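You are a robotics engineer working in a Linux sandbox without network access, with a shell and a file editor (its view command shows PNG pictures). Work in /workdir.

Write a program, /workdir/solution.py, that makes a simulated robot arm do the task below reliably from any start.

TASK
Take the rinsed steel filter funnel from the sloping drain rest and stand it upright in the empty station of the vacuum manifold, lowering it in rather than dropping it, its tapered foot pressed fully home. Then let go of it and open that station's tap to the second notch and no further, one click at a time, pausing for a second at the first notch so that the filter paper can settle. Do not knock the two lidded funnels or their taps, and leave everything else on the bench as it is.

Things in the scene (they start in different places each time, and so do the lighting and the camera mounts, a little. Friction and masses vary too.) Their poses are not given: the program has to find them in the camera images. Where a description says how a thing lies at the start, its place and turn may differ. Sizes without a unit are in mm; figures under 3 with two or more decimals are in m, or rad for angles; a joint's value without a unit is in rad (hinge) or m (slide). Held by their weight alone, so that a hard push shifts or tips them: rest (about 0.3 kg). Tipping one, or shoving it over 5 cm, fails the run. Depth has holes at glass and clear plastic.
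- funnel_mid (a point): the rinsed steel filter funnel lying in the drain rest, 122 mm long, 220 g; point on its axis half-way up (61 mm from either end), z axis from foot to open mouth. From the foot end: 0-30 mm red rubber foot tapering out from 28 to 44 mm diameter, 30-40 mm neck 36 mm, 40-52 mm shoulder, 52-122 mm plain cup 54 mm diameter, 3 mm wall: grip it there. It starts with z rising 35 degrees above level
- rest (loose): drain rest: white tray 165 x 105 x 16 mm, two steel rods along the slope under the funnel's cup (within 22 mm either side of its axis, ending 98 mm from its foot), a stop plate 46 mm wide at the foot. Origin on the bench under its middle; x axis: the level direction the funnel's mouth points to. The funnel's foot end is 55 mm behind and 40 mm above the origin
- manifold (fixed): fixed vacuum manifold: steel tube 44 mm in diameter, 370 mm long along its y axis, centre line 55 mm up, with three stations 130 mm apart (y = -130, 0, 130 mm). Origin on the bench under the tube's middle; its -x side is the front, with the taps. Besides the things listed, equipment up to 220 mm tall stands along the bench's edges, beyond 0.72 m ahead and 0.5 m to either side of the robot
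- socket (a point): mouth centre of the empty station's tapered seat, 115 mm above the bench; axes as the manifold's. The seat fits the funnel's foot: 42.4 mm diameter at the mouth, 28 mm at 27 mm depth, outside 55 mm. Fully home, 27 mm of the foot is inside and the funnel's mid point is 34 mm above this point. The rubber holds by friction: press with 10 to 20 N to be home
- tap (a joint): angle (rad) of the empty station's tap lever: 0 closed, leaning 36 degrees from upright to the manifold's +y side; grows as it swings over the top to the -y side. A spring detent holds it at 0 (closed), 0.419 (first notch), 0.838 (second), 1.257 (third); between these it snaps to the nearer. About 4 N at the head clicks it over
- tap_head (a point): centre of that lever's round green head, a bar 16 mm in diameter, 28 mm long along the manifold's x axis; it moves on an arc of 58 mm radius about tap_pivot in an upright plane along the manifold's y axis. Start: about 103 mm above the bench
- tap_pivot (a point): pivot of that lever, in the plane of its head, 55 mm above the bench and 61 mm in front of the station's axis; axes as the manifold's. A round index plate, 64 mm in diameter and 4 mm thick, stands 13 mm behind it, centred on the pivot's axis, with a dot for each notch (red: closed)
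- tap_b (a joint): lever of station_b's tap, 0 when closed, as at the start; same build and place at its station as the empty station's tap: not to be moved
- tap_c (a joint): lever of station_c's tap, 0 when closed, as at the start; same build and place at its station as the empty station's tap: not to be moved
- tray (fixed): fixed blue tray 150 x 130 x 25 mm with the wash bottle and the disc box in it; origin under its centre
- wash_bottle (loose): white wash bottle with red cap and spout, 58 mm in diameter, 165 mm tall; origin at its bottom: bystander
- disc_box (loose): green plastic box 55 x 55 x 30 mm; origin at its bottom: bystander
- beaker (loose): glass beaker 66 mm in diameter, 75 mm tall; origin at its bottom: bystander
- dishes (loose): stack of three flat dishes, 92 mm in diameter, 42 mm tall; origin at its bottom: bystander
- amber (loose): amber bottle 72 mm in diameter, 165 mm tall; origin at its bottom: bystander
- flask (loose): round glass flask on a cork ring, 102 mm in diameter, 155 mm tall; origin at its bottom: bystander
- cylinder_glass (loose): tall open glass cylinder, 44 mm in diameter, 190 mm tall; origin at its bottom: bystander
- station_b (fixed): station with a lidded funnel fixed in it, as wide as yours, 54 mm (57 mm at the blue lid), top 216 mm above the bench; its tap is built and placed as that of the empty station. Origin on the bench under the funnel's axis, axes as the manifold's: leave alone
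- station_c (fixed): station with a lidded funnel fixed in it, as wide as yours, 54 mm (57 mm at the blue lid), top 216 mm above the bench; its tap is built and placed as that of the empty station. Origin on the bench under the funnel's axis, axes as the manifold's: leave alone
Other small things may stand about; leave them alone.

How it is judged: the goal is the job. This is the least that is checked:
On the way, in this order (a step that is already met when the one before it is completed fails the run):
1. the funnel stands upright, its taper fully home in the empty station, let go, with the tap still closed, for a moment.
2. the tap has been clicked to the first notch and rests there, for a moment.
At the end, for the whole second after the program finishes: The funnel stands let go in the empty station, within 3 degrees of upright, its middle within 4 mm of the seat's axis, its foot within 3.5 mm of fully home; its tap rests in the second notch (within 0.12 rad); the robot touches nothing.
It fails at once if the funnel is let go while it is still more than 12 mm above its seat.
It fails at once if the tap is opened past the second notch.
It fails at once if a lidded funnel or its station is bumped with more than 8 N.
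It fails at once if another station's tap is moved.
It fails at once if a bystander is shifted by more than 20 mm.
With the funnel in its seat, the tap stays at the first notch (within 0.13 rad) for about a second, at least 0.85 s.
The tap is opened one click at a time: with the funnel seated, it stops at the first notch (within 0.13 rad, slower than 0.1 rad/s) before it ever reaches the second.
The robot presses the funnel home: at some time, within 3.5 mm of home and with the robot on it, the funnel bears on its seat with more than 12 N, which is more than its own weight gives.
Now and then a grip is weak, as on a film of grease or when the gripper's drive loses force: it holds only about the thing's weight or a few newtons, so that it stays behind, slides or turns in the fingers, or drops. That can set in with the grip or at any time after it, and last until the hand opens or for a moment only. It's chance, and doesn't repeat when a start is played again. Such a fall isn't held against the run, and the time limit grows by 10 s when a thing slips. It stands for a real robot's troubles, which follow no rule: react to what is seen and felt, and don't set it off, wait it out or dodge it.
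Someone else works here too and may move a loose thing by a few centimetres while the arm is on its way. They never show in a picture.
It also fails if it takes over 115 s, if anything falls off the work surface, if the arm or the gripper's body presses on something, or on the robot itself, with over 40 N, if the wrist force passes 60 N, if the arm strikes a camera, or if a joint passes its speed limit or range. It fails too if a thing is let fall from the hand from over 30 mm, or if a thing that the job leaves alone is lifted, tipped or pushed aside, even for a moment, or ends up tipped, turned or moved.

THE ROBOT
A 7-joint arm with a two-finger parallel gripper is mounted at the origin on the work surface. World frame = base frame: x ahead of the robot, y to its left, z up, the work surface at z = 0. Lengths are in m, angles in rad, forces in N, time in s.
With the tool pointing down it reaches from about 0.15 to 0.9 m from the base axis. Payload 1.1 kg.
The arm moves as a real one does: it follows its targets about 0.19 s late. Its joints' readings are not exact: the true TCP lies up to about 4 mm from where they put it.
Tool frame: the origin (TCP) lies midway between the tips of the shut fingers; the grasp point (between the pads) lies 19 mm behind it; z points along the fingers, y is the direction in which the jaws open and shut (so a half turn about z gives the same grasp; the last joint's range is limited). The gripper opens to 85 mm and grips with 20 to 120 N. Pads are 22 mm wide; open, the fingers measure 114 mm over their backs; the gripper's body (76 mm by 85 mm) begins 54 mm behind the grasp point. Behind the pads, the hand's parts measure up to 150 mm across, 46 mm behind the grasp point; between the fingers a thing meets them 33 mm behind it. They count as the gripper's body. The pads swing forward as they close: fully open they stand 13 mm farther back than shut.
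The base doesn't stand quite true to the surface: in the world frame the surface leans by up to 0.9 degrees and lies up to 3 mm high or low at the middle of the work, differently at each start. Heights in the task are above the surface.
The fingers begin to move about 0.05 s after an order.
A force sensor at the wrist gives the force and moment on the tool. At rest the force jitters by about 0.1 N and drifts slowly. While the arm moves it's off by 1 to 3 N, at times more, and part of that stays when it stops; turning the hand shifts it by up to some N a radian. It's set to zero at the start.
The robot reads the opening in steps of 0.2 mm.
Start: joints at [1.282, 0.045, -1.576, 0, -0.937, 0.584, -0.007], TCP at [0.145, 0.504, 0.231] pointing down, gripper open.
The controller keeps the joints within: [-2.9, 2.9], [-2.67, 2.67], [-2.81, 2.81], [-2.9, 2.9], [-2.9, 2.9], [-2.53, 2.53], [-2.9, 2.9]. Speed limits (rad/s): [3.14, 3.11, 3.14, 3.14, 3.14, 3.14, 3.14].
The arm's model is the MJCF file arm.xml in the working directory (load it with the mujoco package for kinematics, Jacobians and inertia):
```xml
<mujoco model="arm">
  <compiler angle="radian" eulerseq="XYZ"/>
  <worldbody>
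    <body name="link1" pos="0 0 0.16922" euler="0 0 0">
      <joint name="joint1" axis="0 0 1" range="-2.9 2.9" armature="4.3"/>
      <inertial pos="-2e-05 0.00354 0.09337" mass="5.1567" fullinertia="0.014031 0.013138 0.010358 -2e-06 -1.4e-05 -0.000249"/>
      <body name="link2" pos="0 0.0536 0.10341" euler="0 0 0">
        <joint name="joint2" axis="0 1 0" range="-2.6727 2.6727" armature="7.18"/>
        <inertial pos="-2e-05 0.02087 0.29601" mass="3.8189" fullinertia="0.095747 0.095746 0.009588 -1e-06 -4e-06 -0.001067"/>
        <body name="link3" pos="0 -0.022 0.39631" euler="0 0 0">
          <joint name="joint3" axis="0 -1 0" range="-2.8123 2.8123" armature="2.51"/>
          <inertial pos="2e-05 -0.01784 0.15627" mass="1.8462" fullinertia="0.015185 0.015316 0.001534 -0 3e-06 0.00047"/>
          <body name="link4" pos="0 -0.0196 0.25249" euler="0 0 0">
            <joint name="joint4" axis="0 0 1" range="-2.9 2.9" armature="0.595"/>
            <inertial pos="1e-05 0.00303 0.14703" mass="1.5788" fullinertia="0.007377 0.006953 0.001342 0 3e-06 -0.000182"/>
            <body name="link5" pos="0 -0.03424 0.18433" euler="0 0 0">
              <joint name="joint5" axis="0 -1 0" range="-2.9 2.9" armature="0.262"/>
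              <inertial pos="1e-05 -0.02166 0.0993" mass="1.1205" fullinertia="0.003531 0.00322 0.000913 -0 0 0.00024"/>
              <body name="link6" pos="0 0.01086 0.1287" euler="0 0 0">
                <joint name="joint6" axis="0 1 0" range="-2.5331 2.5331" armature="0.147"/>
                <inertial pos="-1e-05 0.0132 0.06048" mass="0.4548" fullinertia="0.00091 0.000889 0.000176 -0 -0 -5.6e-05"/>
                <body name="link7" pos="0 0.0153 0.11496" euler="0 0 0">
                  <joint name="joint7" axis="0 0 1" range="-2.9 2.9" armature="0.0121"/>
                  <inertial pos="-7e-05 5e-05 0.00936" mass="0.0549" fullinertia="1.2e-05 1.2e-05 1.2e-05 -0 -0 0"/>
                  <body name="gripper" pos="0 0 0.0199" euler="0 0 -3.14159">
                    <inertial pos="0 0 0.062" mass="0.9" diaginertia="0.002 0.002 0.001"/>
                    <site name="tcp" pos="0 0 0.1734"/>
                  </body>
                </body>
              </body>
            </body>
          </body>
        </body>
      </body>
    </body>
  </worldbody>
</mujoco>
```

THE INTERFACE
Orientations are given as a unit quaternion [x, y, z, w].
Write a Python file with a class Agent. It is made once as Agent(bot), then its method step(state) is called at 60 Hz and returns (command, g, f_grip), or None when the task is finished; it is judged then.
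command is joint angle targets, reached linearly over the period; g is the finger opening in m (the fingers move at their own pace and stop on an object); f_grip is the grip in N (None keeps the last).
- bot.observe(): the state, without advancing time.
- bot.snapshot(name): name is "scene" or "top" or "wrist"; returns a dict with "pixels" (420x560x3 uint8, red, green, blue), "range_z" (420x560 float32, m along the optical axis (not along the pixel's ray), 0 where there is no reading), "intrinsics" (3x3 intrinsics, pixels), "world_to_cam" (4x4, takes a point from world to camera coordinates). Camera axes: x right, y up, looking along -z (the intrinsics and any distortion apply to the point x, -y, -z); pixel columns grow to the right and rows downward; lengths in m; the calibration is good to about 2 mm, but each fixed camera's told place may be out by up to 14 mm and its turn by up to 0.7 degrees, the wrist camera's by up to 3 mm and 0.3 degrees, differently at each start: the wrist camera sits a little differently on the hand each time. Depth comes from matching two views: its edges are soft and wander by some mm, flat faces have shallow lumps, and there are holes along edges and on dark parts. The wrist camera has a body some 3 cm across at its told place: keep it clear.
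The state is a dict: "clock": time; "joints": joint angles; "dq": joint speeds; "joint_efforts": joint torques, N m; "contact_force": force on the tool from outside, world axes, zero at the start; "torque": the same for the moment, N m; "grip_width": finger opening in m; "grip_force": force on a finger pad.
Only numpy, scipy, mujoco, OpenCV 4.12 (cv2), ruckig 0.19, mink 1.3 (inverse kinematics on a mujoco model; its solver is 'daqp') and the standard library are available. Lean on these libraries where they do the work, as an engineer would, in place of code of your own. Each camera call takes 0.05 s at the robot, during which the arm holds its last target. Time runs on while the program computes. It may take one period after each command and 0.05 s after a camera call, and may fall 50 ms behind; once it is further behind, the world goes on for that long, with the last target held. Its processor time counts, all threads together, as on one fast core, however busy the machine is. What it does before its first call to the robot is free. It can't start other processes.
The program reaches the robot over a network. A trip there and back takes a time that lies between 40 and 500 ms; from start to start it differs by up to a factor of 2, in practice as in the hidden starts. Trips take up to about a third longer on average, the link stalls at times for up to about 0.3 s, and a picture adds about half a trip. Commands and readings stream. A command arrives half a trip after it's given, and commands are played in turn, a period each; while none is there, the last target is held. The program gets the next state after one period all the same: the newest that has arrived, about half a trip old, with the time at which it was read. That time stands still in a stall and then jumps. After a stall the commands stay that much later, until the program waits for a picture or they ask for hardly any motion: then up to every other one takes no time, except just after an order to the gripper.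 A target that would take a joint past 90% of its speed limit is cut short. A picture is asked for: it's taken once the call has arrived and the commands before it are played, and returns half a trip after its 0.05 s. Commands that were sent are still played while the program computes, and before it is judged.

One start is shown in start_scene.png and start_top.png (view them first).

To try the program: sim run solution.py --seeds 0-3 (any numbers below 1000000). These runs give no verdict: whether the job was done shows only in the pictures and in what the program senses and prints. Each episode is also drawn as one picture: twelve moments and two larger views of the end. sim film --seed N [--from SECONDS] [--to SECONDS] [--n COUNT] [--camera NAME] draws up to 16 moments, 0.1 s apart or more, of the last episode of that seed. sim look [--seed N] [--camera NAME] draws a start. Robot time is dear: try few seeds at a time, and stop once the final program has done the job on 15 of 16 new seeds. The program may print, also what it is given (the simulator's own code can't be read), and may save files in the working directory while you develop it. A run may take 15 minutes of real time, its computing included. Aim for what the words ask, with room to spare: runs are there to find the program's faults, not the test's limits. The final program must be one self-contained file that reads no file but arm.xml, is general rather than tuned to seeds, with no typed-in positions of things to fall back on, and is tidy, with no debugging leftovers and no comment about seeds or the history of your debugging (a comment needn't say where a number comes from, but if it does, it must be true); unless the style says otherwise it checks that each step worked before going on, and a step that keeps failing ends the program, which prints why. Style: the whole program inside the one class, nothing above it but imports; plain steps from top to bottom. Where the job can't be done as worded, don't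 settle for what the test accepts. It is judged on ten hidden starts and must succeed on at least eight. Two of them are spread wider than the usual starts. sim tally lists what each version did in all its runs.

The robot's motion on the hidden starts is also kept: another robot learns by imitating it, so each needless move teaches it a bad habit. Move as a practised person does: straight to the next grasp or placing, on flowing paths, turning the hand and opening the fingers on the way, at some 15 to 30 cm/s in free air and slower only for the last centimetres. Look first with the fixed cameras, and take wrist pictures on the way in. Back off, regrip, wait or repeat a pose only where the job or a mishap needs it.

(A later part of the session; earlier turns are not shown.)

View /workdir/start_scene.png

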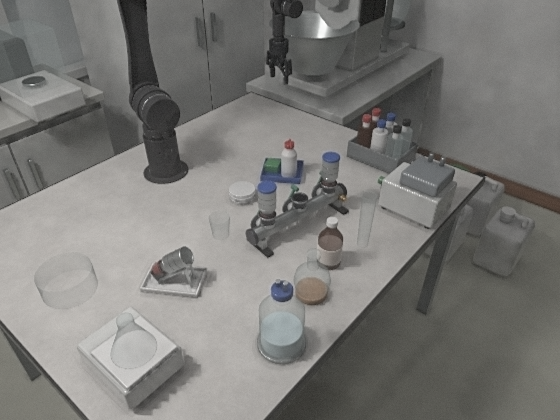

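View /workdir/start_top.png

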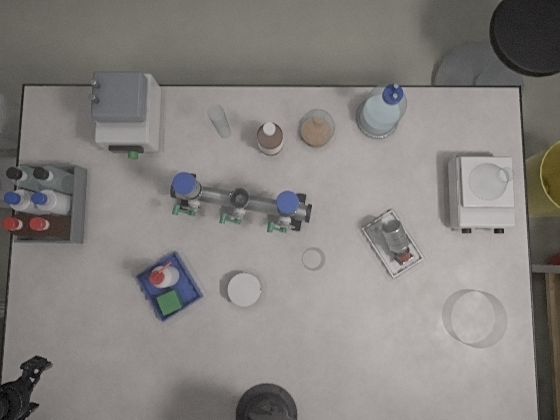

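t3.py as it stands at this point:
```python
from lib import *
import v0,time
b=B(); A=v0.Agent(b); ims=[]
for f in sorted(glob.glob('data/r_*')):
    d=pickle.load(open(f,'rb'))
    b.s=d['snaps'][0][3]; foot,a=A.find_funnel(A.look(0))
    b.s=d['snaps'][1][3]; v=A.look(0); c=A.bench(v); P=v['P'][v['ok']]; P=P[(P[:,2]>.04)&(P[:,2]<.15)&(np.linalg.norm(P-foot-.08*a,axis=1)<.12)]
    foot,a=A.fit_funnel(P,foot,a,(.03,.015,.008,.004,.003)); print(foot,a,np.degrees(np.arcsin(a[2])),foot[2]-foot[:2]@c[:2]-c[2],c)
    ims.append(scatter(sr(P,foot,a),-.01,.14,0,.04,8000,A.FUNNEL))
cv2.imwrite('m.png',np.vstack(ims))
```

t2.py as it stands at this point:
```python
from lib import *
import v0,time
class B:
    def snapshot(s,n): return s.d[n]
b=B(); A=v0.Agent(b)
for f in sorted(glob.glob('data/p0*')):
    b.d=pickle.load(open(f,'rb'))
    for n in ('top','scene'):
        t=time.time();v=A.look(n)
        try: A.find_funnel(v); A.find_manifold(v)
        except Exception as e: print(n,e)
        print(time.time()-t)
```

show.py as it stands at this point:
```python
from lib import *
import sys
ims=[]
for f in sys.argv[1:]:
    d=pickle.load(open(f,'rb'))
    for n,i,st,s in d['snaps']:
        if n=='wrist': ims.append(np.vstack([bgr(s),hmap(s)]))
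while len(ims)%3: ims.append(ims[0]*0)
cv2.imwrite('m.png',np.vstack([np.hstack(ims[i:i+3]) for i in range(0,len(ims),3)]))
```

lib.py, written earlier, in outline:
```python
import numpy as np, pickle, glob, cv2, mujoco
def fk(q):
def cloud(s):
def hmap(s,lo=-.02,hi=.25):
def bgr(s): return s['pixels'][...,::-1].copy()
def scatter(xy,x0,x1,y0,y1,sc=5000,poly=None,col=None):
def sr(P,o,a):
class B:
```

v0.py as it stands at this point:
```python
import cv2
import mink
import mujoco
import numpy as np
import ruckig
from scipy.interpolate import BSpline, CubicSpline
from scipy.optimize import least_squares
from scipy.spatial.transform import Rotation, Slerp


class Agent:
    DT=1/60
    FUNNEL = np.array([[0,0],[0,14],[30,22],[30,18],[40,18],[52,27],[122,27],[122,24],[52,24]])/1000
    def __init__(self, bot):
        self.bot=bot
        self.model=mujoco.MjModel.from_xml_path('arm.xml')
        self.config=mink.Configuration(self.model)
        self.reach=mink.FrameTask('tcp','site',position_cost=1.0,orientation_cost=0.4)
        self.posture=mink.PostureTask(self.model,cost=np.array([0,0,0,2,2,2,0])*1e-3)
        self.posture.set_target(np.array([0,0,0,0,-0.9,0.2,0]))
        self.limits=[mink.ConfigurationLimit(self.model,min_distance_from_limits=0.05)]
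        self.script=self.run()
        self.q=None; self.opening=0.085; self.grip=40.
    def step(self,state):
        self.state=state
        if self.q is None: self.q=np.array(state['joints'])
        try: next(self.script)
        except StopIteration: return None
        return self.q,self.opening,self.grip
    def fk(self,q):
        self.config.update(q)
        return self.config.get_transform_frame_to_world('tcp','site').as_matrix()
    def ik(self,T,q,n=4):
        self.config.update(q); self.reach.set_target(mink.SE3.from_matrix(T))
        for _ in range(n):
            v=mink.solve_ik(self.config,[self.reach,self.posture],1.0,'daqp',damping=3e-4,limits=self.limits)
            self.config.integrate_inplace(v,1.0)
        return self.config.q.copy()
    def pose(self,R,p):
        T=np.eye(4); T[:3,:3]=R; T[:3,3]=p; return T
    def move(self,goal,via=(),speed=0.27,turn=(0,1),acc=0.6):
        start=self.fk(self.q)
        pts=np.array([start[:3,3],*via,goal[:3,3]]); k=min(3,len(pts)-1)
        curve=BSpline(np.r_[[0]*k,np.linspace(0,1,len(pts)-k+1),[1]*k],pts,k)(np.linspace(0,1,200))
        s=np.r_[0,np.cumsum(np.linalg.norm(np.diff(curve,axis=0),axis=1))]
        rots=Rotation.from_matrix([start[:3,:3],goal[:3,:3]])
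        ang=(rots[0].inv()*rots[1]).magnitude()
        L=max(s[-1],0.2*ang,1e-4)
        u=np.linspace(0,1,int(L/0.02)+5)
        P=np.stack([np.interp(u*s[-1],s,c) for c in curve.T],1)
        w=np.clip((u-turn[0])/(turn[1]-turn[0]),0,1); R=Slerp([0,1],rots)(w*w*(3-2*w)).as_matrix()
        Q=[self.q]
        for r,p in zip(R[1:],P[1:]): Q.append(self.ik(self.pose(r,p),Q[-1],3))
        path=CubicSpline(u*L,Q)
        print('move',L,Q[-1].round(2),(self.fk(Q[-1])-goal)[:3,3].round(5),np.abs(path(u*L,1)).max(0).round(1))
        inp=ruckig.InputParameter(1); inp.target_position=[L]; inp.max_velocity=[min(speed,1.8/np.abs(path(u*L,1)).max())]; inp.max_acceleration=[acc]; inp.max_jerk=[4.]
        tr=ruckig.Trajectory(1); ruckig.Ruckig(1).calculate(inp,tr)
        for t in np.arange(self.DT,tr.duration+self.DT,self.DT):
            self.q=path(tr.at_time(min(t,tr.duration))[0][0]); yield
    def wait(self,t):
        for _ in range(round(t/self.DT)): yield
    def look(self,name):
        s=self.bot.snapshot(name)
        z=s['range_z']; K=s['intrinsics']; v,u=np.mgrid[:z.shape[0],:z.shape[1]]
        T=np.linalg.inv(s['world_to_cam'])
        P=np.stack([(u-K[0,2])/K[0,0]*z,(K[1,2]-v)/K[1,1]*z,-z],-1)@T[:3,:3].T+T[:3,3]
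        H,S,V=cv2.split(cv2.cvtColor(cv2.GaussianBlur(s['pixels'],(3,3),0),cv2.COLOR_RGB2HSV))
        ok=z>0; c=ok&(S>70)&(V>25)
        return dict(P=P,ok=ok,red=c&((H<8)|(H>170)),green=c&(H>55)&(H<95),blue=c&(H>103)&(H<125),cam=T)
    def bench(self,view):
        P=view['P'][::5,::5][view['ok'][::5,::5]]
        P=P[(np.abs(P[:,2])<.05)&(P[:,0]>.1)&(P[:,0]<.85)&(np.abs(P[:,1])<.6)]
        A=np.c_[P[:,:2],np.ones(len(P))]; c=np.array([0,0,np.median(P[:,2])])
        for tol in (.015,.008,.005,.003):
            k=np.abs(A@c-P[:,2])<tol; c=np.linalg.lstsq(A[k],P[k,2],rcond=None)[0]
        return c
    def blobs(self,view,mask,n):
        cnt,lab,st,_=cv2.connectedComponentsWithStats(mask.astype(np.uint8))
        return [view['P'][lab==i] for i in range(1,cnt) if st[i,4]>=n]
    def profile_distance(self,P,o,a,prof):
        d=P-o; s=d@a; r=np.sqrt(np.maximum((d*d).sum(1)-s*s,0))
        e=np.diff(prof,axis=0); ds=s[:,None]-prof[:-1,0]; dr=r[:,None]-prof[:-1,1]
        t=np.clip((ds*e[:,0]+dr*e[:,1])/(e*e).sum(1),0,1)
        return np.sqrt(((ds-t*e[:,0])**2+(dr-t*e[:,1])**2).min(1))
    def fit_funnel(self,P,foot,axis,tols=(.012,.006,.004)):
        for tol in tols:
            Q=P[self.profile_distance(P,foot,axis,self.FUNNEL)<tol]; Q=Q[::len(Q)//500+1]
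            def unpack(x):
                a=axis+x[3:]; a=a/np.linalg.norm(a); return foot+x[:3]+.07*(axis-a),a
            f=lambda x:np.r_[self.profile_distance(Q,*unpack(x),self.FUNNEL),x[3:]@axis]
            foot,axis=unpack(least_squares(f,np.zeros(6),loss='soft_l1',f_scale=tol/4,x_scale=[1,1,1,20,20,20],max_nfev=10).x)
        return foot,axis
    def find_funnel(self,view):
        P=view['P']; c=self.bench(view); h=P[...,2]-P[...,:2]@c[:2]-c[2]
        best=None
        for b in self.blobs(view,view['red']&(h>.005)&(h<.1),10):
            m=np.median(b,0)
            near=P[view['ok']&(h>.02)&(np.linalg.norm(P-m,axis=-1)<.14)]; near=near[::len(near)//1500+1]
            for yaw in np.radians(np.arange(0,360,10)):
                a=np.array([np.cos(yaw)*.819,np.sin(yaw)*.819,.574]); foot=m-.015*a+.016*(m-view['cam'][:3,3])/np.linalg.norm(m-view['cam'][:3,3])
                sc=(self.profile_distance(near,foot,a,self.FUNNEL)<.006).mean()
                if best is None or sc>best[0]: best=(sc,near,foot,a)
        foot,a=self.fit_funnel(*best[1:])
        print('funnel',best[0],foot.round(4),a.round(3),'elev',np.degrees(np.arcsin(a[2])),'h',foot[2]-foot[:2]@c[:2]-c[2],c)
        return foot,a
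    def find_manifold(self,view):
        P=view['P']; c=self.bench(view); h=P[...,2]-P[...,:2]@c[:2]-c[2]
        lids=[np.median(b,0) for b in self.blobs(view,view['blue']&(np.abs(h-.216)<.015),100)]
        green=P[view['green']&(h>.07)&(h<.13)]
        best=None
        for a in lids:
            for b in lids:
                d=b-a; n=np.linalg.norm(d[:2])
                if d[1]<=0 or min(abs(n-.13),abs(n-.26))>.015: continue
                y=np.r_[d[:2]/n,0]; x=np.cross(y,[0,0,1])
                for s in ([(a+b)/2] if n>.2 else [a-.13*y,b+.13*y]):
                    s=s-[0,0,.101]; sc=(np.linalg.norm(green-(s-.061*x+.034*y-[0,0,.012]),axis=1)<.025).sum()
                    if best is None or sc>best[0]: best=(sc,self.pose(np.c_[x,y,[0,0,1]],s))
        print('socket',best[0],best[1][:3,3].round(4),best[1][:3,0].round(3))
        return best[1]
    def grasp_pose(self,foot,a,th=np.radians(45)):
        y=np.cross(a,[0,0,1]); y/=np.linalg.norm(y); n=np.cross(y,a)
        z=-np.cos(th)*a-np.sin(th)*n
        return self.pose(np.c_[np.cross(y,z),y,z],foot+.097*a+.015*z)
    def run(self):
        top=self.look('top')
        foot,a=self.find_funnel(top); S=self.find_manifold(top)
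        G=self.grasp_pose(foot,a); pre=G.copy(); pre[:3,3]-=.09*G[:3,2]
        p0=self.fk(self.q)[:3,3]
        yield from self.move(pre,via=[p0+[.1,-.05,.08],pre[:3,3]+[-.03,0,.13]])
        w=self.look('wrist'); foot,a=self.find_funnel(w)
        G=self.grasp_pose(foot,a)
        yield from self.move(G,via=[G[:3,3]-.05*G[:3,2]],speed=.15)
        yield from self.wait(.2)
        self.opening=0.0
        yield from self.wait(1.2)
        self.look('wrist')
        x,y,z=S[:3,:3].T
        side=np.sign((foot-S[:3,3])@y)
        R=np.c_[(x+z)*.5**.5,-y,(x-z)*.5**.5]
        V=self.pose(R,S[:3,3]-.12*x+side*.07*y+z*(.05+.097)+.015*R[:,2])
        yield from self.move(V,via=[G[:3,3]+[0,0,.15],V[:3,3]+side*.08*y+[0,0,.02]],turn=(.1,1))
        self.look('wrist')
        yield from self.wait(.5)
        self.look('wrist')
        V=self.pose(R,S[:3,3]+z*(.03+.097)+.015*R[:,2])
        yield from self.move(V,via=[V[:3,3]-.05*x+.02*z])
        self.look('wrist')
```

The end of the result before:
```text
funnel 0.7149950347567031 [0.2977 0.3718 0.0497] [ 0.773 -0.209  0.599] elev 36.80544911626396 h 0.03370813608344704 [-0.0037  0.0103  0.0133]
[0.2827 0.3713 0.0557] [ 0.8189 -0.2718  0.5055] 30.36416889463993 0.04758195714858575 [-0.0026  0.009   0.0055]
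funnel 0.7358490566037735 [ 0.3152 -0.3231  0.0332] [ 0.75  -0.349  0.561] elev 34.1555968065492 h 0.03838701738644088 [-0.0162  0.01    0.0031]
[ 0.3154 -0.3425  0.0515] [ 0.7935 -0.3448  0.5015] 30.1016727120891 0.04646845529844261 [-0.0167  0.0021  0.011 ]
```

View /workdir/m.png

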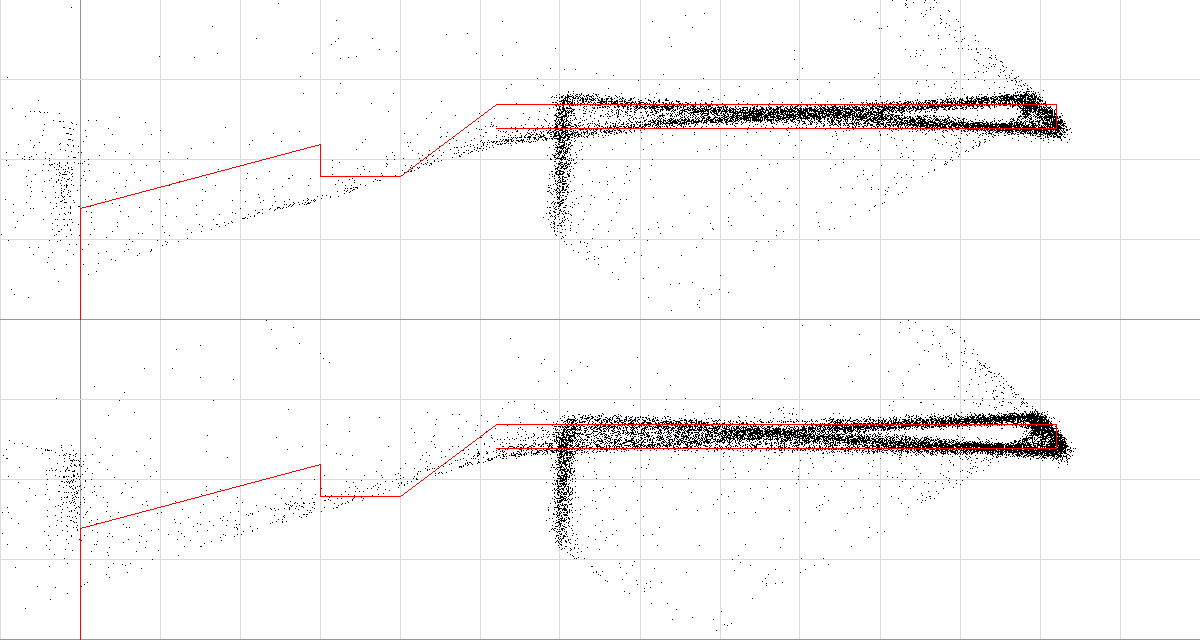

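```bash
cd /workdir; python - <<'E'
s=open('v0.py').read()
s=s.replace("[122,24],[52,24]]","[122,24],[60,24],[60,0]]")
old=s[s.index("    def profile_distance"):s.index("    def fit_funnel")]
s=s.replace(old,'''    def profile_distance(self,P,o,a,prof):
        d=P-o; s=d@a; rad=d-s[:,None]*a; r=np.linalg.norm(rad,axis=1)+1e-9
        e=np.diff(prof,axis=0); ds=s[:,None]-prof[:-1,0]; dr=r[:,None]-prof[:-1,1]
        t=np.clip((ds*e[:,0]+dr*e[:,1])/(e*e).sum(1),0,1)
        ray=self.eye-P
        away=np.outer((ray*rad).sum(1)/r,e[:,0])-np.outer(ray@a,e[:,1])<0
        return np.sqrt(((ds-t*e[:,0])**2+(dr-t*e[:,1])**2+away).min(1))
''')
s=s.replace("        ok=z>0;","        self.eye=T[:3,3]\n        ok=z>0;")
open('v0.py','w').write(s)
E
python t3.py; python t2.py | grep funnel
```

View /workdir/m.png

```text
funnel 0.5491559086395233 [0.2973 0.3729 0.0501] [ 0.782 -0.219  0.584] elev 35.74824967693039 h 0.03405800119695518 [-0.0037  0.0103  0.0133]
[0.2855 0.3681 0.0478] [ 0.7844 -0.2427  0.5708] 34.806514442212425 0.039683313234324114 [-0.0026  0.009   0.0055]
funnel 0.6194968553459119 [ 0.3127 -0.3222  0.0318] [ 0.758 -0.356  0.547] elev 33.140647738692664 h 0.03699256420076771 [-0.0162  0.01    0.0031]
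[ 0.3196 -0.3419  0.0446] [ 0.7518 -0.3459  0.5614] 34.15264340760098 0.039628104132931205 [-0.0167  0.0021  0.011 ]
funnel 0.5491559086395233 [0.2973 0.3729 0.0501] [ 0.782 -0.219  0.584] elev 35.74824967693039 h 0.03405800119695518 [-0.0037  0.0103  0.0133]
funnel 0.4664206642066421 [0.5249 0.2298 0.048 ] [ 0.797 -0.09   0.598] elev 36.72288461666909 h 0.0353367680888759 [0.007  0.0129 0.0061]
funnel 0.42857142857142855 [ 0.5088 -0.4453  0.0375] [0.751 0.296 0.59 ] elev 36.18304333601261 h 0.035681025240416595 [ 0.0129 -0.0032 -0.0062]
funnel 0.6194968553459119 [ 0.3127 -0.3222  0.0318] [ 0.758 -0.356  0.547] elev 33.140647738692664 h 0.03699256420076771 [-0.0162  0.01    0.0031]
funnel 0.7134387351778656 [ 0.2804 -0.3877  0.0333] [ 0.761 -0.295  0.578] elev 35.28868019340776 h 0.035699282602635746 [-0.0136 -0.0016  0.0008]
funnel 0.5036794766966476 [0.387  0.2423 0.0336] [0.804 0.087 0.588] elev 35.998026376455094 h 0.035356293077180106 [-0.002   0.0131 -0.0042]
funnel 0.39436619718309857 [0.3722 0.2323 0.0336] [0.802 0.098 0.59 ] elev 36.12851964396863 h 0.03278631176536665 [-0.0061  0.0076  0.0013]
```

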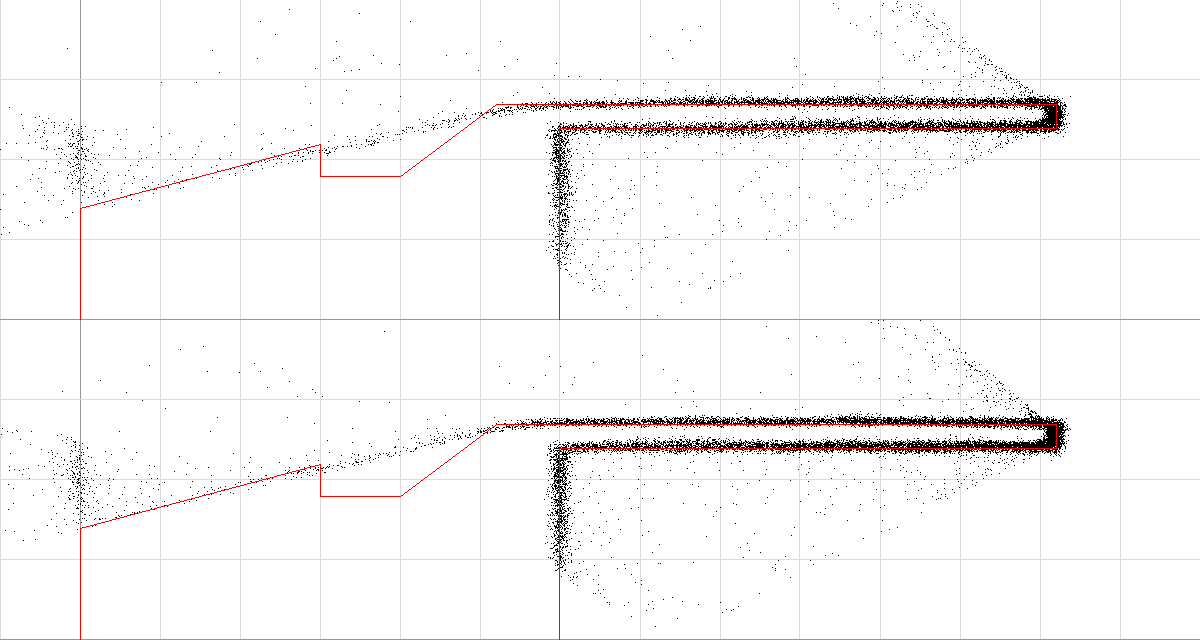

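```bash
cd /workdir; python - <<'E'
s=open('v0.py').read()
s=s.replace("w=self.look('wrist'); foot,a=self.find_funnel(w)","""w=self.look('wrist'); P=w['P'][w['ok']]; P=P[(P[:,2]>.04)&(P[:,2]<.15)&(np.linalg.norm(P-foot-.08*a,axis=1)<.12)][::5]
        foot,a=self.fit_funnel(P,foot,a,(.03,.015,.008,.004,.003)); print(foot,a)""")
open('v0.py','w').write(s)
E
mkdir -p old; mv data/r_* old; cat v0.py devtail.py > dev.py; sim run dev.py --seeds 0-1; python show.py $(ls data/r_* | head -1)
```

View /workdir/m.png

```text
seed 0: ran (12.76 s, 0.17 s of it while the program computed)
  peaks (forces smoothed over 0.04 s; joint_speed as a share of its limit): {'wrist_N': 22.44, 'joint_speed': 0.34}
  printed:
    funnel 0.5491559086395233 [0.2973 0.3729 0.0501] [ 0.782 -0.219  0.584] elev 35.74824967693039 h 0.03405800119695518 [-0.00367662  0.01028004  0.01327526]
    socket 15 [ 0.6487 -0.0868  0.1228] [ 0.979 -0.202  0.   ]
    move 0.3511389985373918 [ 0.63  0.16 -1.55  0.13 -1.02  0.51  0.89] [-0. -0. -0.] [2.5 1.1 0.8 0.6 0.9 1.2 4.3]
    [0.28532258 0.36772277 0.04782609] [ 0.7869611  -0.23682287  0.56974305]
    move 0.09624936327974817 [ 0.64  0.21 -1.7   0.15 -0.97  0.37  0.89] [-0. -0. -0.] [0.3 0.9 2.  0.3 0.7 1.7 0.1]
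    move 0.47322781079820664 [ 0.25 -0.42 -2.14 -0.47 -0.85 -0.1   0.69] [-0. -0.  0.] [3.2 1.9 2.2 2.6 1.1 1.9 4.2]
    move 0.1444213460932389 [-0.08 -0.13 -1.95 -0.17 -0.69 -0.15  0.23] [-0. -0.  0.] [3.5 2.7 1.5 2.8 1.2 1.  4.4]
    saved data/r_1799213740.524.pkl
seed 1: ran (14.99 s, 0.17 s of it while the program computed)
  peaks (forces smoothed over 0.04 s; joint_speed as a share of its limit): {'wrist_N': 19.77, 'joint_speed': 0.44}
  printed:
    funnel 0.6194968553459119 [ 0.3127 -0.3222  0.0318] [ 0.758 -0.356  0.547] elev 33.140647738692664 h 0.03699256420076771 [-0.01620535  0.00996468  0.00312635]
    socket 15 [0.5009 0.1146 0.1085] [ 0.981  0.192 -0.   ]
    move 0.9483102007720322 [-0.7   0.31 -1.42 -0.05 -1.03  0.58 -0.26] [-0.  0. -0.] [3.1 2.  1.4 0.2 1.  1.2 1.5]
    [ 0.31947547 -0.34209923  0.04454517] [ 0.75217745 -0.34387436  0.56212055]
    move 0.07659035075006976 [-0.73  0.37 -1.51 -0.06 -0.99  0.46 -0.29] [-0.  0. -0.] [0.7 1.4 1.4 0.1 0.5 1.8 0.6]
    move 0.4716677741455133 [-0.38 -0.93 -2.38  0.46 -1.1  -0.06 -0.67] [-0.e+00 -1.e-05  0.e+00] [6.9 3.7 3.  4.5 1.  3.4 7.3]
    move 0.14443042002318876 [ 0.26 -0.52 -2.24 -0.08 -0.83 -0.2   0.11] [-0. -0.  0.] [8.2 3.2 1.2 5.5 2.4 3.7 8.1]
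    saved data/r_1799213741.347.pkl
seed 0 drawn, picture: /workdir/pics/film_10_0.png
seed 1 drawn, picture: /workdir/pics/film_10_1.png
2 run
```

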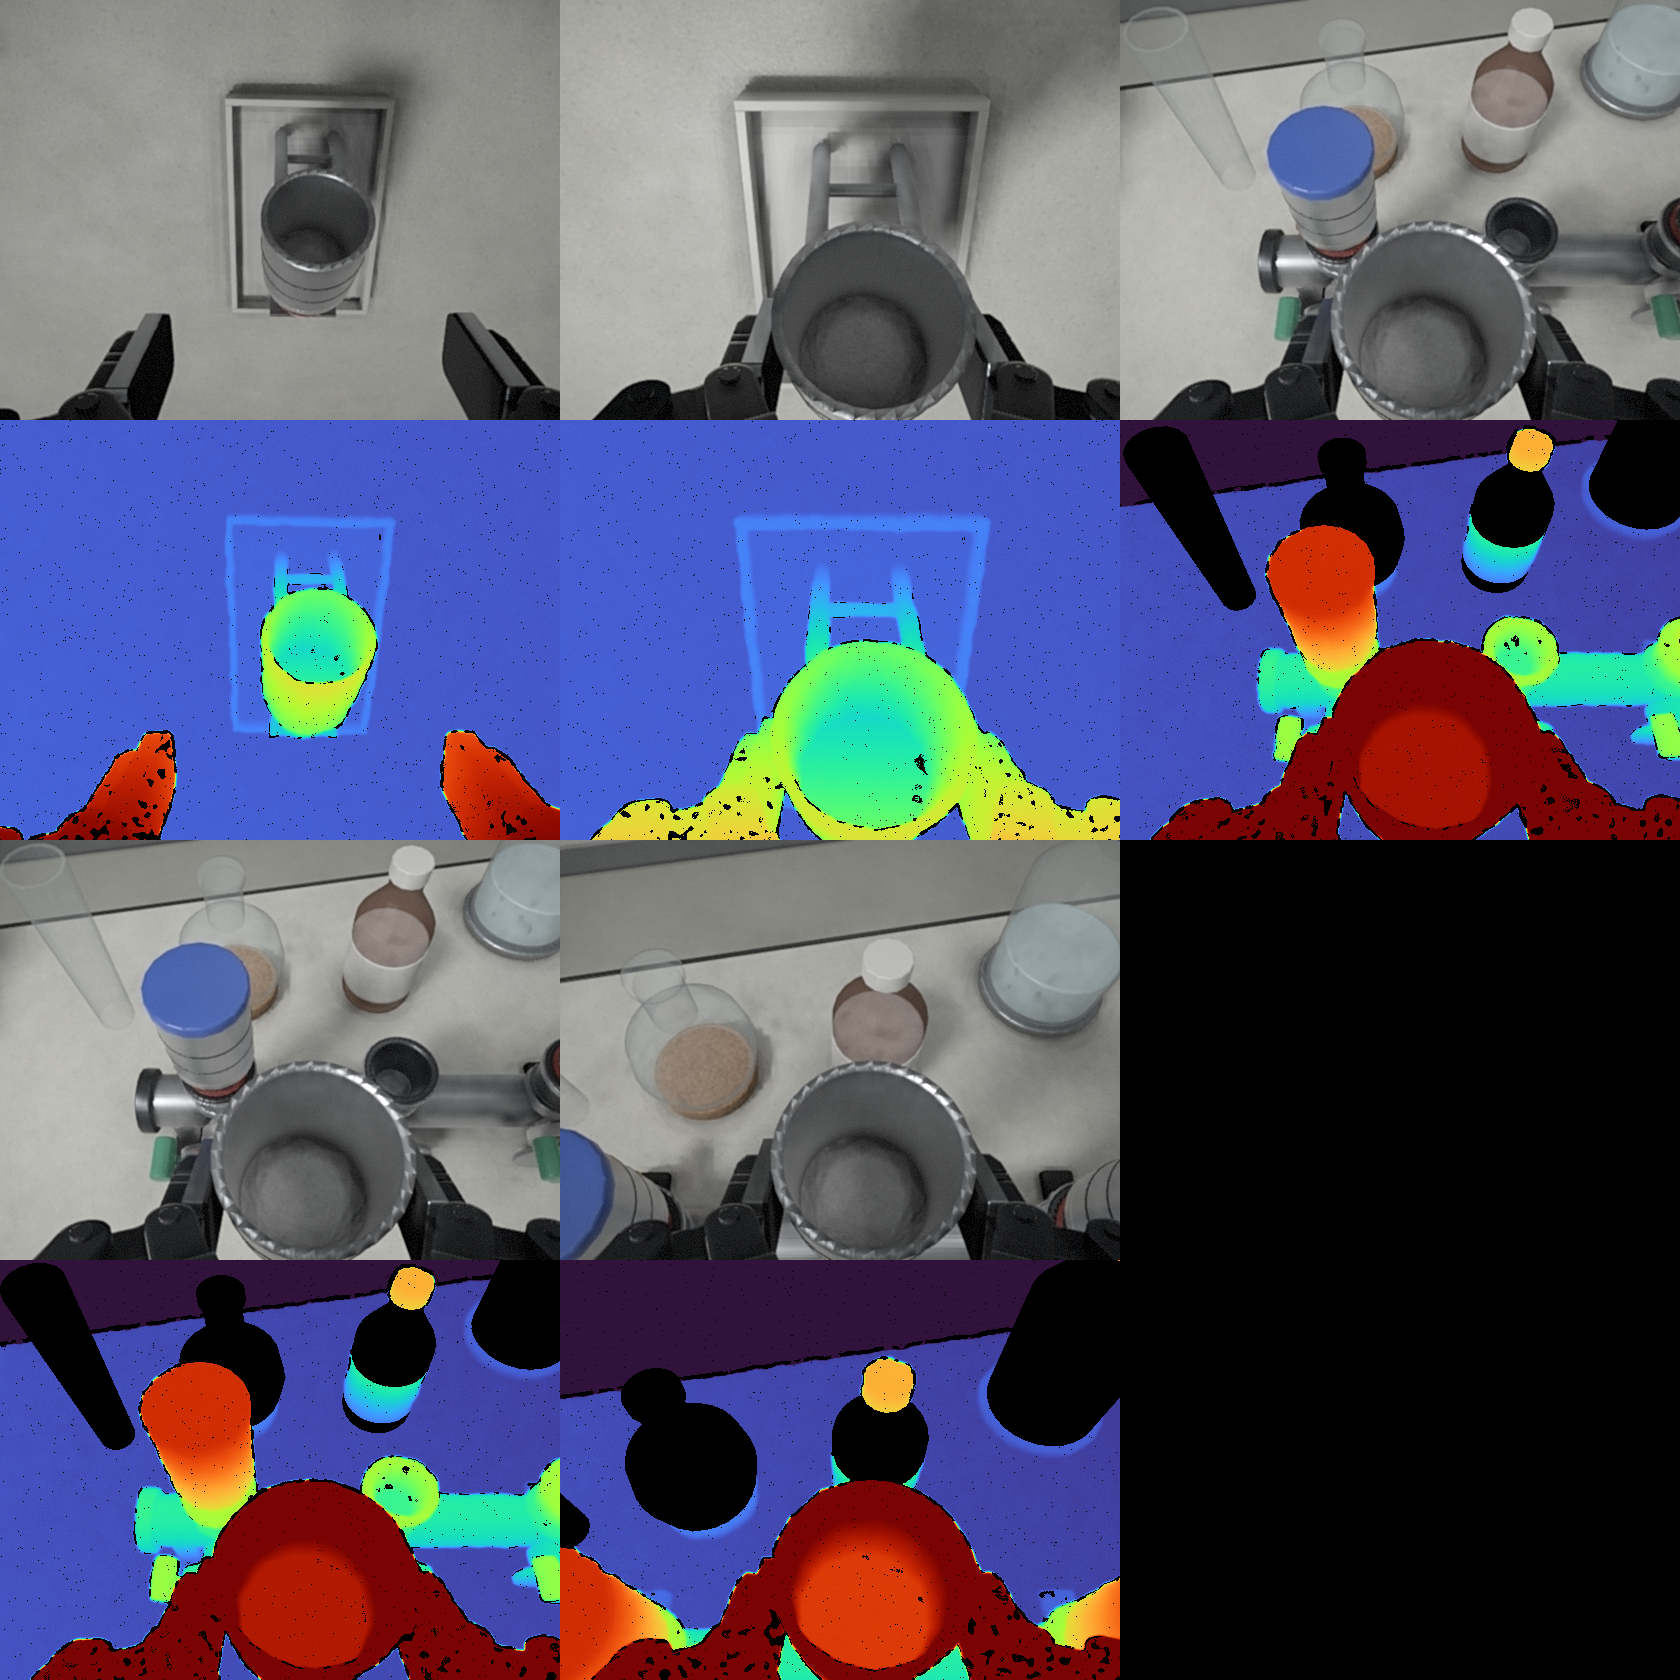

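```bash
cd /workdir; cat > lg.py <<'E'
from lib import *
import sys
d=pickle.load(open(sys.argv[1],'rb')); t0,t1,n=map(float,sys.argv[2:5])
sn={i:nm for nm,i,_,_ in d['snaps']}
for i,(st,c,cpu) in enumerate(d['log']):
    if t0<=st['clock']<=t1 and c is not None and (i%n==0 or i in sn):
        print(i,'%.3f'%st['clock'],'cmd',(fk(c[0])[:3,3]*1000).round(1),'tcp',(fk(st['joints'])[:3,3]*1000).round(1),'F',st['contact_force'].round(1),'M',st['torque'].round(2),'w %.1f/%.0f gf %.1f'%(st['grip_width']*1000,c[1]*1000,st['grip_force']),sn.get(i,''))
E
python lg.py $(ls data/r_* | head -1) 2.2 12 8; python lg.py $(ls data/r_* | tail -1) 5 9 8
```

View /workdir/pics/film_10_1.png

```text
112 2.275 cmd [384.7 348.4 180.8] tcp [366.3 356.3 237.3] F [ 6.9 -6.3 -0.3] M [-0.27 -0.29 -0.05] w 85.1/85 gf 0.0 
115 2.325 cmd [384.7 348.4 180.8] tcp [371.4 353.3 227.8] F [ 5.8 -6.1 -0.5] M [-0.29 -0.29 -0.06] w 85.1/85 gf 0.0 wrist
120 2.917 cmd [384.5 348.3 180.1] tcp [384.7 348.8 181.9] F [ 5.3 -7.5 -1.2] M [-0.29 -0.27 -0.04] w 85.1/85 gf 0.0 
128 3.083 cmd [381.8 347.5 173.3] tcp [384.7 348.6 181.3] F [ 5.3 -7.5 -1.1] M [-0.3  -0.28 -0.05] w 85.1/85 gf 0.0 
136 3.208 cmd [376.2 346.1 157.3] tcp [384.7 348.5 181. ] F [ 5.1 -7.6 -1.3] M [-0.29 -0.28 -0.06] w 85.1/85 gf 0.0 
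144 3.367 cmd [370.4 345.  138.3] tcp [384.7 348.4 180.5] F [ 5.1 -8.  -0.8] M [-0.28 -0.27 -0.05] w 85.1/85 gf 0.0 
152 3.450 cmd [365.4 344.7 118.9] tcp [384.3 348.2 178.7] F [ 5.  -7.5 -0.3] M [-0.31 -0.28 -0.06] w 85.1/85 gf 0.0 
160 3.625 cmd [361.4 345.  100.7] tcp [380.4 346.1 167.1] F [ 4.6 -8.  -2. ] M [-0.31 -0.28 -0.04] w 85.1/85 gf 0.0 
168 3.717 cmd [359.4 345.4  90.2] tcp [377.8 345.3 158.5] F [ 4.9 -7.9 -0.7] M [-0.3  -0.29 -0.07] w 85.1/85 gf 0.0 
176 3.875 cmd [359.1 345.5  88.3] tcp [371.1 344.7 138.1] F [ 5.8 -7.2 -0.6] M [-0.32 -0.26 -0.05] w 85.1/85 gf 0.0 
184 4.017 cmd [359.1 345.5  88.3] tcp [365.5 344.6 117.9] F [ 4.6 -6.7 -0.7] M [-0.29 -0.28 -0.06] w 85.1/85 gf 0.0 
192 4.100 cmd [359.1 345.5  88.3] tcp [362.8 344.7 106.8] F [ 5.3 -8.2 -1.4] M [-0.3  -0.29 -0.05] w 85.1/0 gf 0.0 
200 4.292 cmd [359.1 345.5  88.3] tcp [359.3 345.1  91.4] F [ 4.8 -7.6 -1.6] M [-0.31 -0.29 -0.06] w 85.1/0 gf 0.0 
208 4.375 cmd [359.1 345.5  88.3] tcp [359.2 345.4  89.7] F [ 4.8 -7.4 -1.5] M [-0.31 -0.28 -0.04] w 85.1/0 gf 0.0 
216 4.542 cmd [359.1 345.5  88.3] tcp [359.5 345.7  89. ] F [ 5.  -7.6 -1.3] M [-0.31 -0.28 -0.06] w 69.4/0 gf 0.0 
224 4.625 cmd [359.1 345.5  88.3] tcp [359.4 345.7  88.8] F [ 4.8 -8.3  1. ] M [ 0.08 -0.45 -0.14] w 57.3/0 gf 1.9 
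232 4.833 cmd [359.1 345.5  88.3] tcp [360.  346.1  89. ] F [  5.9 -12.8  20.6] M [-1.05  0.21  0.18] w 53.5/0 gf 40.3 
240 4.917 cmd [359.1 345.5  88.3] tcp [360.  346.1  89. ] F [  6.2 -12.6  20.7] M [-1.07  0.21  0.18] w 53.5/0 gf 40.3 
248 5.092 cmd [359.1 345.5  88.3] tcp [360.  346.1  89. ] F [  6.1 -12.7  20.6] M [-1.05  0.19  0.19] w 53.5/0 gf 40.3 
256 5.208 cmd [359.1 345.5  88.3] tcp [360.  346.1  89. ] F [  6.  -12.7  20.5] M [-1.05  0.21  0.18] w 53.5/0 gf 40.3 
262 5.300 cmd [359.1 345.5  88.3] tcp [360.  346.1  89. ] F [  6.1 -12.6  20.4] M [-1.05  0.2   0.18] w 53.5/0 gf 40.3 wrist
264 5.825 cmd [359.1 345.5  88.4] tcp [360.  346.1  89. ] F [  6.  -12.8  20.5] M [-1.06  0.21  0.19] w 53.5/0 gf 40.3 
272 5.950 cmd [359.1 345.5  92.4] tcp [360.  346.1  89. ] F [  6.1 -12.8  20.5] M [-1.05  0.22  0.18] w 53.5/0 gf 40.3 
280 6.092 cmd [360.1 344.2 106.3] tcp [360.  346.1  89. ] F [  6.1 -12.9  20.6] M [-1.06  0.21  0.19] w 53.5/0 gf 40.3 
288 6.183 cmd [364.9 338.2 129.7] tcp [360.  346.1  89. ] F [  5.9 -12.8  20.6] M [-1.06  0.21  0.19] w 53.5/0 gf 40.3 
296 6.375 cmd [376.5 323.5 157.6] tcp [359.9 346.1  89.2] F [  6.9 -10.8   8.8] M [-0.8  -0.26  0.07] w 53.5/0 gf 39.8 
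304 6.492 cmd [392.7 302.4 181.8] tcp [357.5 344.6  92.6] F [ 4.  -7.9 -5.7] M [-0.39 -0.42 -0.03] w 53.5/0 gf 42.4 
312 6.642 cmd [410.9 278.2 201.2] tcp [359.6 342.1 114.7] F [ 5.2 -7.7 -3.8] M [-0.31 -0.4  -0.05] w 53.5/0 gf 42.4 
320 6.758 cmd [430.  252.  216.9] tcp [368.8 334.2 139.1] F [ 4.7 -7.7 -2.7] M [-0.28 -0.38 -0.06] w 53.5/0 gf 42.4 
328 6.900 cmd [449.4 224.6 229.7] tcp [384.2 316.  166.4] F [ 4.3 -7.4 -0.9] M [-0.3  -0.37 -0.06] w 53.5/0 gf 42.4 
336 7.033 cmd [468.8 196.1 240.2] tcp [399.7 294.  188.1] F [ 6.3 -9.4 -1.8] M [-0.37 -0.34 -0.07] w 53.5/0 gf 42.4 
344 7.133 cmd [487.9 166.8 248.7] tcp [411.9 279.9 202.5] F [ 4.5 -6.6 -0.6] M [-0.22 -0.28 -0.08] w 53.5/0 gf 42.4 
352 7.300 cmd [506.4 136.7 255.4] tcp [432.9 249.1 220.8] F [ 4.9 -7.5 -2.1] M [-0.27 -0.12 -0.11] w 53.5/0 gf 42.4 
360 7.433 cmd [523.9 105.6 260.3] tcp [451.4 221.5 233.2] F [ 4.7 -6.  -0.7] M [-0.2  -0.05 -0.11] w 53.5/0 gf 42.4 
368 7.567 cmd [539.7  73.5 263.3] tcp [470.6 192.7 243.6] F [ 5.6 -6.7 -1.2] M [-0.16  0.09 -0.15] w 53.5/0 gf 42.4 
376 7.708 cmd [551.5  42.6 263.8] tcp [490.7 161.1 252.5] F [ 4.4 -5.8  0.6] M [-0.11  0.2  -0.15] w 53.5/0 gf 42.4 
384 7.842 cmd [556.3  19.6 262.1] tcp [509.1 130.5 259.1] F [ 5.3 -6.6  1.8] M [-0.05  0.31 -0.16] w 53.5/0 gf 42.4 
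392 7.917 cmd [556.2   7.  259.9] tcp [519. 113. 262.] F [ 4.  -4.4  3.3] M [-0.04  0.36 -0.17] w 53.5/0 gf 42.4 
400 8.108 cmd [555.7   3.9 259.2] tcp [541.   67.5 266.3] F [ 4.1 -7.3  3.3] M [-0.03  0.43 -0.21] w 53.5/0 gf 42.4 
404 8.175 cmd [555.7   3.8 259.2] tcp [546.4  52.5 266.5] F [ 3.2 -6.2  2.7] M [-0.02  0.45 -0.22] w 53.5/0 gf 42.4 wrist
408 8.733 cmd [555.7   3.8 259.2] tcp [555.7   3.8 260.4] F [ 4.2 -6.8  2.9] M [ 0.03  0.52 -0.21] w 53.5/0 gf 42.4 
416 8.933 cmd [555.7   3.8 259.2] tcp [555.7   4.1 259.7] F [ 3.5 -6.8  2.6] M [ 0.02  0.52 -0.2 ] w 53.5/0 gf 42.4 
424 9.050 cmd [555.7   3.8 259.2] tcp [555.7   4.  259.5] F [ 3.8 -7.   2.6] M [ 0.01  0.52 -0.19] w 53.5/0 gf 42.4 
432 9.192 cmd [555.7   3.8 259.2] tcp [555.7   3.9 259.4] F [ 3.7 -7.   2.8] M [ 0.01  0.53 -0.18] w 53.5/0 gf 42.4 
434 9.225 cmd [555.7   3.8 259.2] tcp [555.7   3.9 259.4] F [ 3.8 -7.   2.6] M [ 0.02  0.52 -0.21] w 53.5/0 gf 42.4 wrist
440 9.775 cmd [556.3   3.  259.2] tcp [555.7   3.8 259.3] F [ 3.7 -6.9  2.9] M [ 0.02  0.52 -0.21] w 53.5/0 gf 42.4 
448 9.900 cmd [561.2  -4.2 259.1] tcp [555.7   3.8 259.3] F [ 3.8 -6.7  2.7] M [ 0.01  0.51 -0.19] w 53.5/0 gf 42.4 
456 10.050 cmd [572.4 -20.  258.7] tcp [555.7   3.8 259.3] F [ 3.8 -6.9  2.6] M [ 0.01  0.52 -0.2 ] w 53.5/0 gf 42.4 
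464 10.192 cmd [591.  -42.7 257. ] tcp [555.7   3.7 259.3] F [ 3.9 -6.4  2.9] M [ 0.03  0.53 -0.2 ] w 53.5/0 gf 42.4 
472 10.308 cmd [614.6 -65.7 253. ] tcp [556.4   2.  259.2] F [ 3.7 -6.9  3.1] M [ 0.04  0.49 -0.16] w 53.5/0 gf 42.4 
480 10.408 cmd [637.1 -80.9 247.1] tcp [558.6  -3.2 257.3] F [ 2.5 -5.9  2.7] M [ 0.06  0.58 -0.17] w 53.5/0 gf 42.4 
488 10.567 cmd [652.4 -87.2 241.8] tcp [570.7 -19.4 256.6] F [ 3.4 -7.   2.9] M [ 0.05  0.53 -0.17] w 53.5/0 gf 42.4 
496 10.708 cmd [658.6 -88.9 239.4] tcp [589.3 -41.4 254.7] F [ 4.  -7.7  3.9] M [ 0.03  0.53 -0.19] w 53.5/0 gf 42.4 
248 5.125 cmd [ 400.1 -363.3  158.2] tcp [ 399.6 -362.7  159.8] F [-5.7  1.1  0.8] M [-0.05 -0.08 -0.04] w 85.1/85 gf 0.0 
256 5.225 cmd [ 399.9 -364.8  155.6] tcp [ 399.9 -363.1  159.3] F [-5.8  1.5  0.7] M [-0.04 -0.08 -0.04] w 85.1/85 gf 0.0 
264 5.383 cmd [ 398.8 -369.7  144. ] tcp [ 400.  -363.3  158.7] F [-6.   1.3  0.7] M [-0.05 -0.08 -0.04] w 85.1/85 gf 0.0 
272 5.517 cmd [ 396.4 -373.8  125.3] tcp [ 400.  -363.4  158.4] F [-5.9  1.2  1. ] M [-0.04 -0.08 -0.05] w 85.1/85 gf 0.0 
280 5.658 cmd [ 393.5 -375.1  105.7] tcp [ 400.6 -364.4  156.5] F [-5.9  1.5  0.8] M [-0.03 -0.08 -0.05] w 85.1/85 gf 0.0 
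288 5.775 cmd [ 390.9 -374.7   90.3] tcp [ 401.6 -368.6  151.3] F [-6.   1.8  1. ] M [-0.03 -0.07 -0.05] w 85.1/85 gf 0.0 
296 5.925 cmd [ 389.9 -374.3   84.6] tcp [ 399.4 -373.5  134.7] F [-6.6  1.7 -0.3] M [-0.06 -0.07 -0.05] w 85.1/85 gf 0.0 
304 6.033 cmd [ 389.9 -374.3   84.3] tcp [ 396.  -374.6  118.4] F [-6.   0.2  1.5] M [-0.06 -0.08 -0.04] w 85.1/85 gf 0.0 
312 6.167 cmd [ 389.9 -374.3   84.3] tcp [ 392.4 -374.6  100.3] F [-5.7  1.   0.1] M [-0.05 -0.07 -0.05] w 85.1/85 gf 0.0 
320 6.308 cmd [ 389.9 -374.3   84.3] tcp [ 390.2 -374.1   88.7] F [-5.9  1.2 -0.1] M [-0.04 -0.06 -0.05] w 85.1/0 gf 0.0 
328 6.458 cmd [ 389.9 -374.3   84.3] tcp [ 390.1 -374.3   85.4] F [-6.2  1.3  0.4] M [-0.03 -0.06 -0.04] w 85.1/0 gf 0.0 
336 6.583 cmd [ 389.9 -374.3   84.3] tcp [ 390.3 -374.5   85. ] F [-6.   1.2  0.6] M [-0.04 -0.07 -0.04] w 79.4/0 gf 0.0 
344 6.717 cmd [ 389.9 -374.3   84.3] tcp [ 390.1 -374.4   84.8] F [-6.   1.   0.5] M [-0.04 -0.06 -0.04] w 61.0/0 gf 0.0 
352 6.850 cmd [ 389.9 -374.3   84.3] tcp [ 390.4 -374.9   84.9] F [-3.6  4.6 19.6] M [ 0.81  0.1  -0.22] w 53.5/0 gf 40.9 
360 6.967 cmd [ 389.9 -374.3   84.3] tcp [ 390.4 -374.9   84.9] F [-3.3  4.5 20.1] M [ 0.83  0.08 -0.23] w 53.5/0 gf 41.0 
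368 7.108 cmd [ 389.9 -374.3   84.3] tcp [ 390.4 -374.9   84.9] F [-3.4  4.8 20. ] M [ 0.84  0.08 -0.24] w 53.5/0 gf 41.0 
376 7.250 cmd [ 389.9 -374.3   84.3] tcp [ 390.4 -374.9   84.9] F [-3.6  4.6 19.9] M [ 0.83  0.07 -0.24] w 53.5/0 gf 41.0 
384 7.367 cmd [ 389.9 -374.3   84.3] tcp [ 390.4 -374.9   84.9] F [-3.5  4.6 20. ] M [ 0.84  0.08 -0.23] w 53.5/0 gf 41.0 
386 7.400 cmd [ 389.9 -374.3   84.3] tcp [ 390.4 -374.9   84.9] F [-3.3  4.6 19.8] M [ 0.82  0.09 -0.24] w 53.5/0 gf 41.0 wrist
392 8.025 cmd [ 389.9 -374.3   85.4] tcp [ 390.4 -374.9   84.9] F [-3.6  4.7 19.8] M [ 0.83  0.09 -0.24] w 53.5/0 gf 41.0 
400 8.117 cmd [ 389.9 -373.8   94.1] tcp [ 390.4 -374.9   84.9] F [-3.6  4.5 20. ] M [ 0.83  0.09 -0.23] w 53.5/0 gf 41.0 
408 8.275 cmd [ 390.3 -370.1  113. ] tcp [ 390.4 -374.9   84.9] F [-3.6  4.6 19.7] M [ 0.83  0.08 -0.23] w 53.5/0 gf 41.0 
416 8.408 cmd [ 391.5 -357.7  139.4] tcp [ 390.4 -374.9   84.9] F [-3.5  4.7 19.9] M [ 0.83  0.09 -0.23] w 53.5/0 gf 41.0 
424 8.542 cmd [ 393.5 -336.3  164.4] tcp [ 390.1 -374.7   85.5] F [-5.3  0.6 -1.8] M [-0.24 -0.28  0.  ] w 53.5/0 gf 42.1 
432 8.667 cmd [ 395.9 -310.2  184.4] tcp [ 386.7 -371.6   95.6] F [-7.2  1.7 -2.9] M [-0.1  -0.13 -0.04] w 53.5/0 gf 42.3 
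440 8.817 cmd [ 398.3 -281.4  200.5] tcp [ 389.1 -369.   117.6] F [-5.5 -0.3 -1.7] M [-0.16 -0.21 -0.04] w 53.5/0 gf 42.3 
448 8.933 cmd [ 400.8 -251.   213.5] tcp [ 390.2 -359.8  135.7] F [-7.6  1.4 -3.8] M [-0.11 -0.13 -0.05] w 53.5/0 gf 42.3
```

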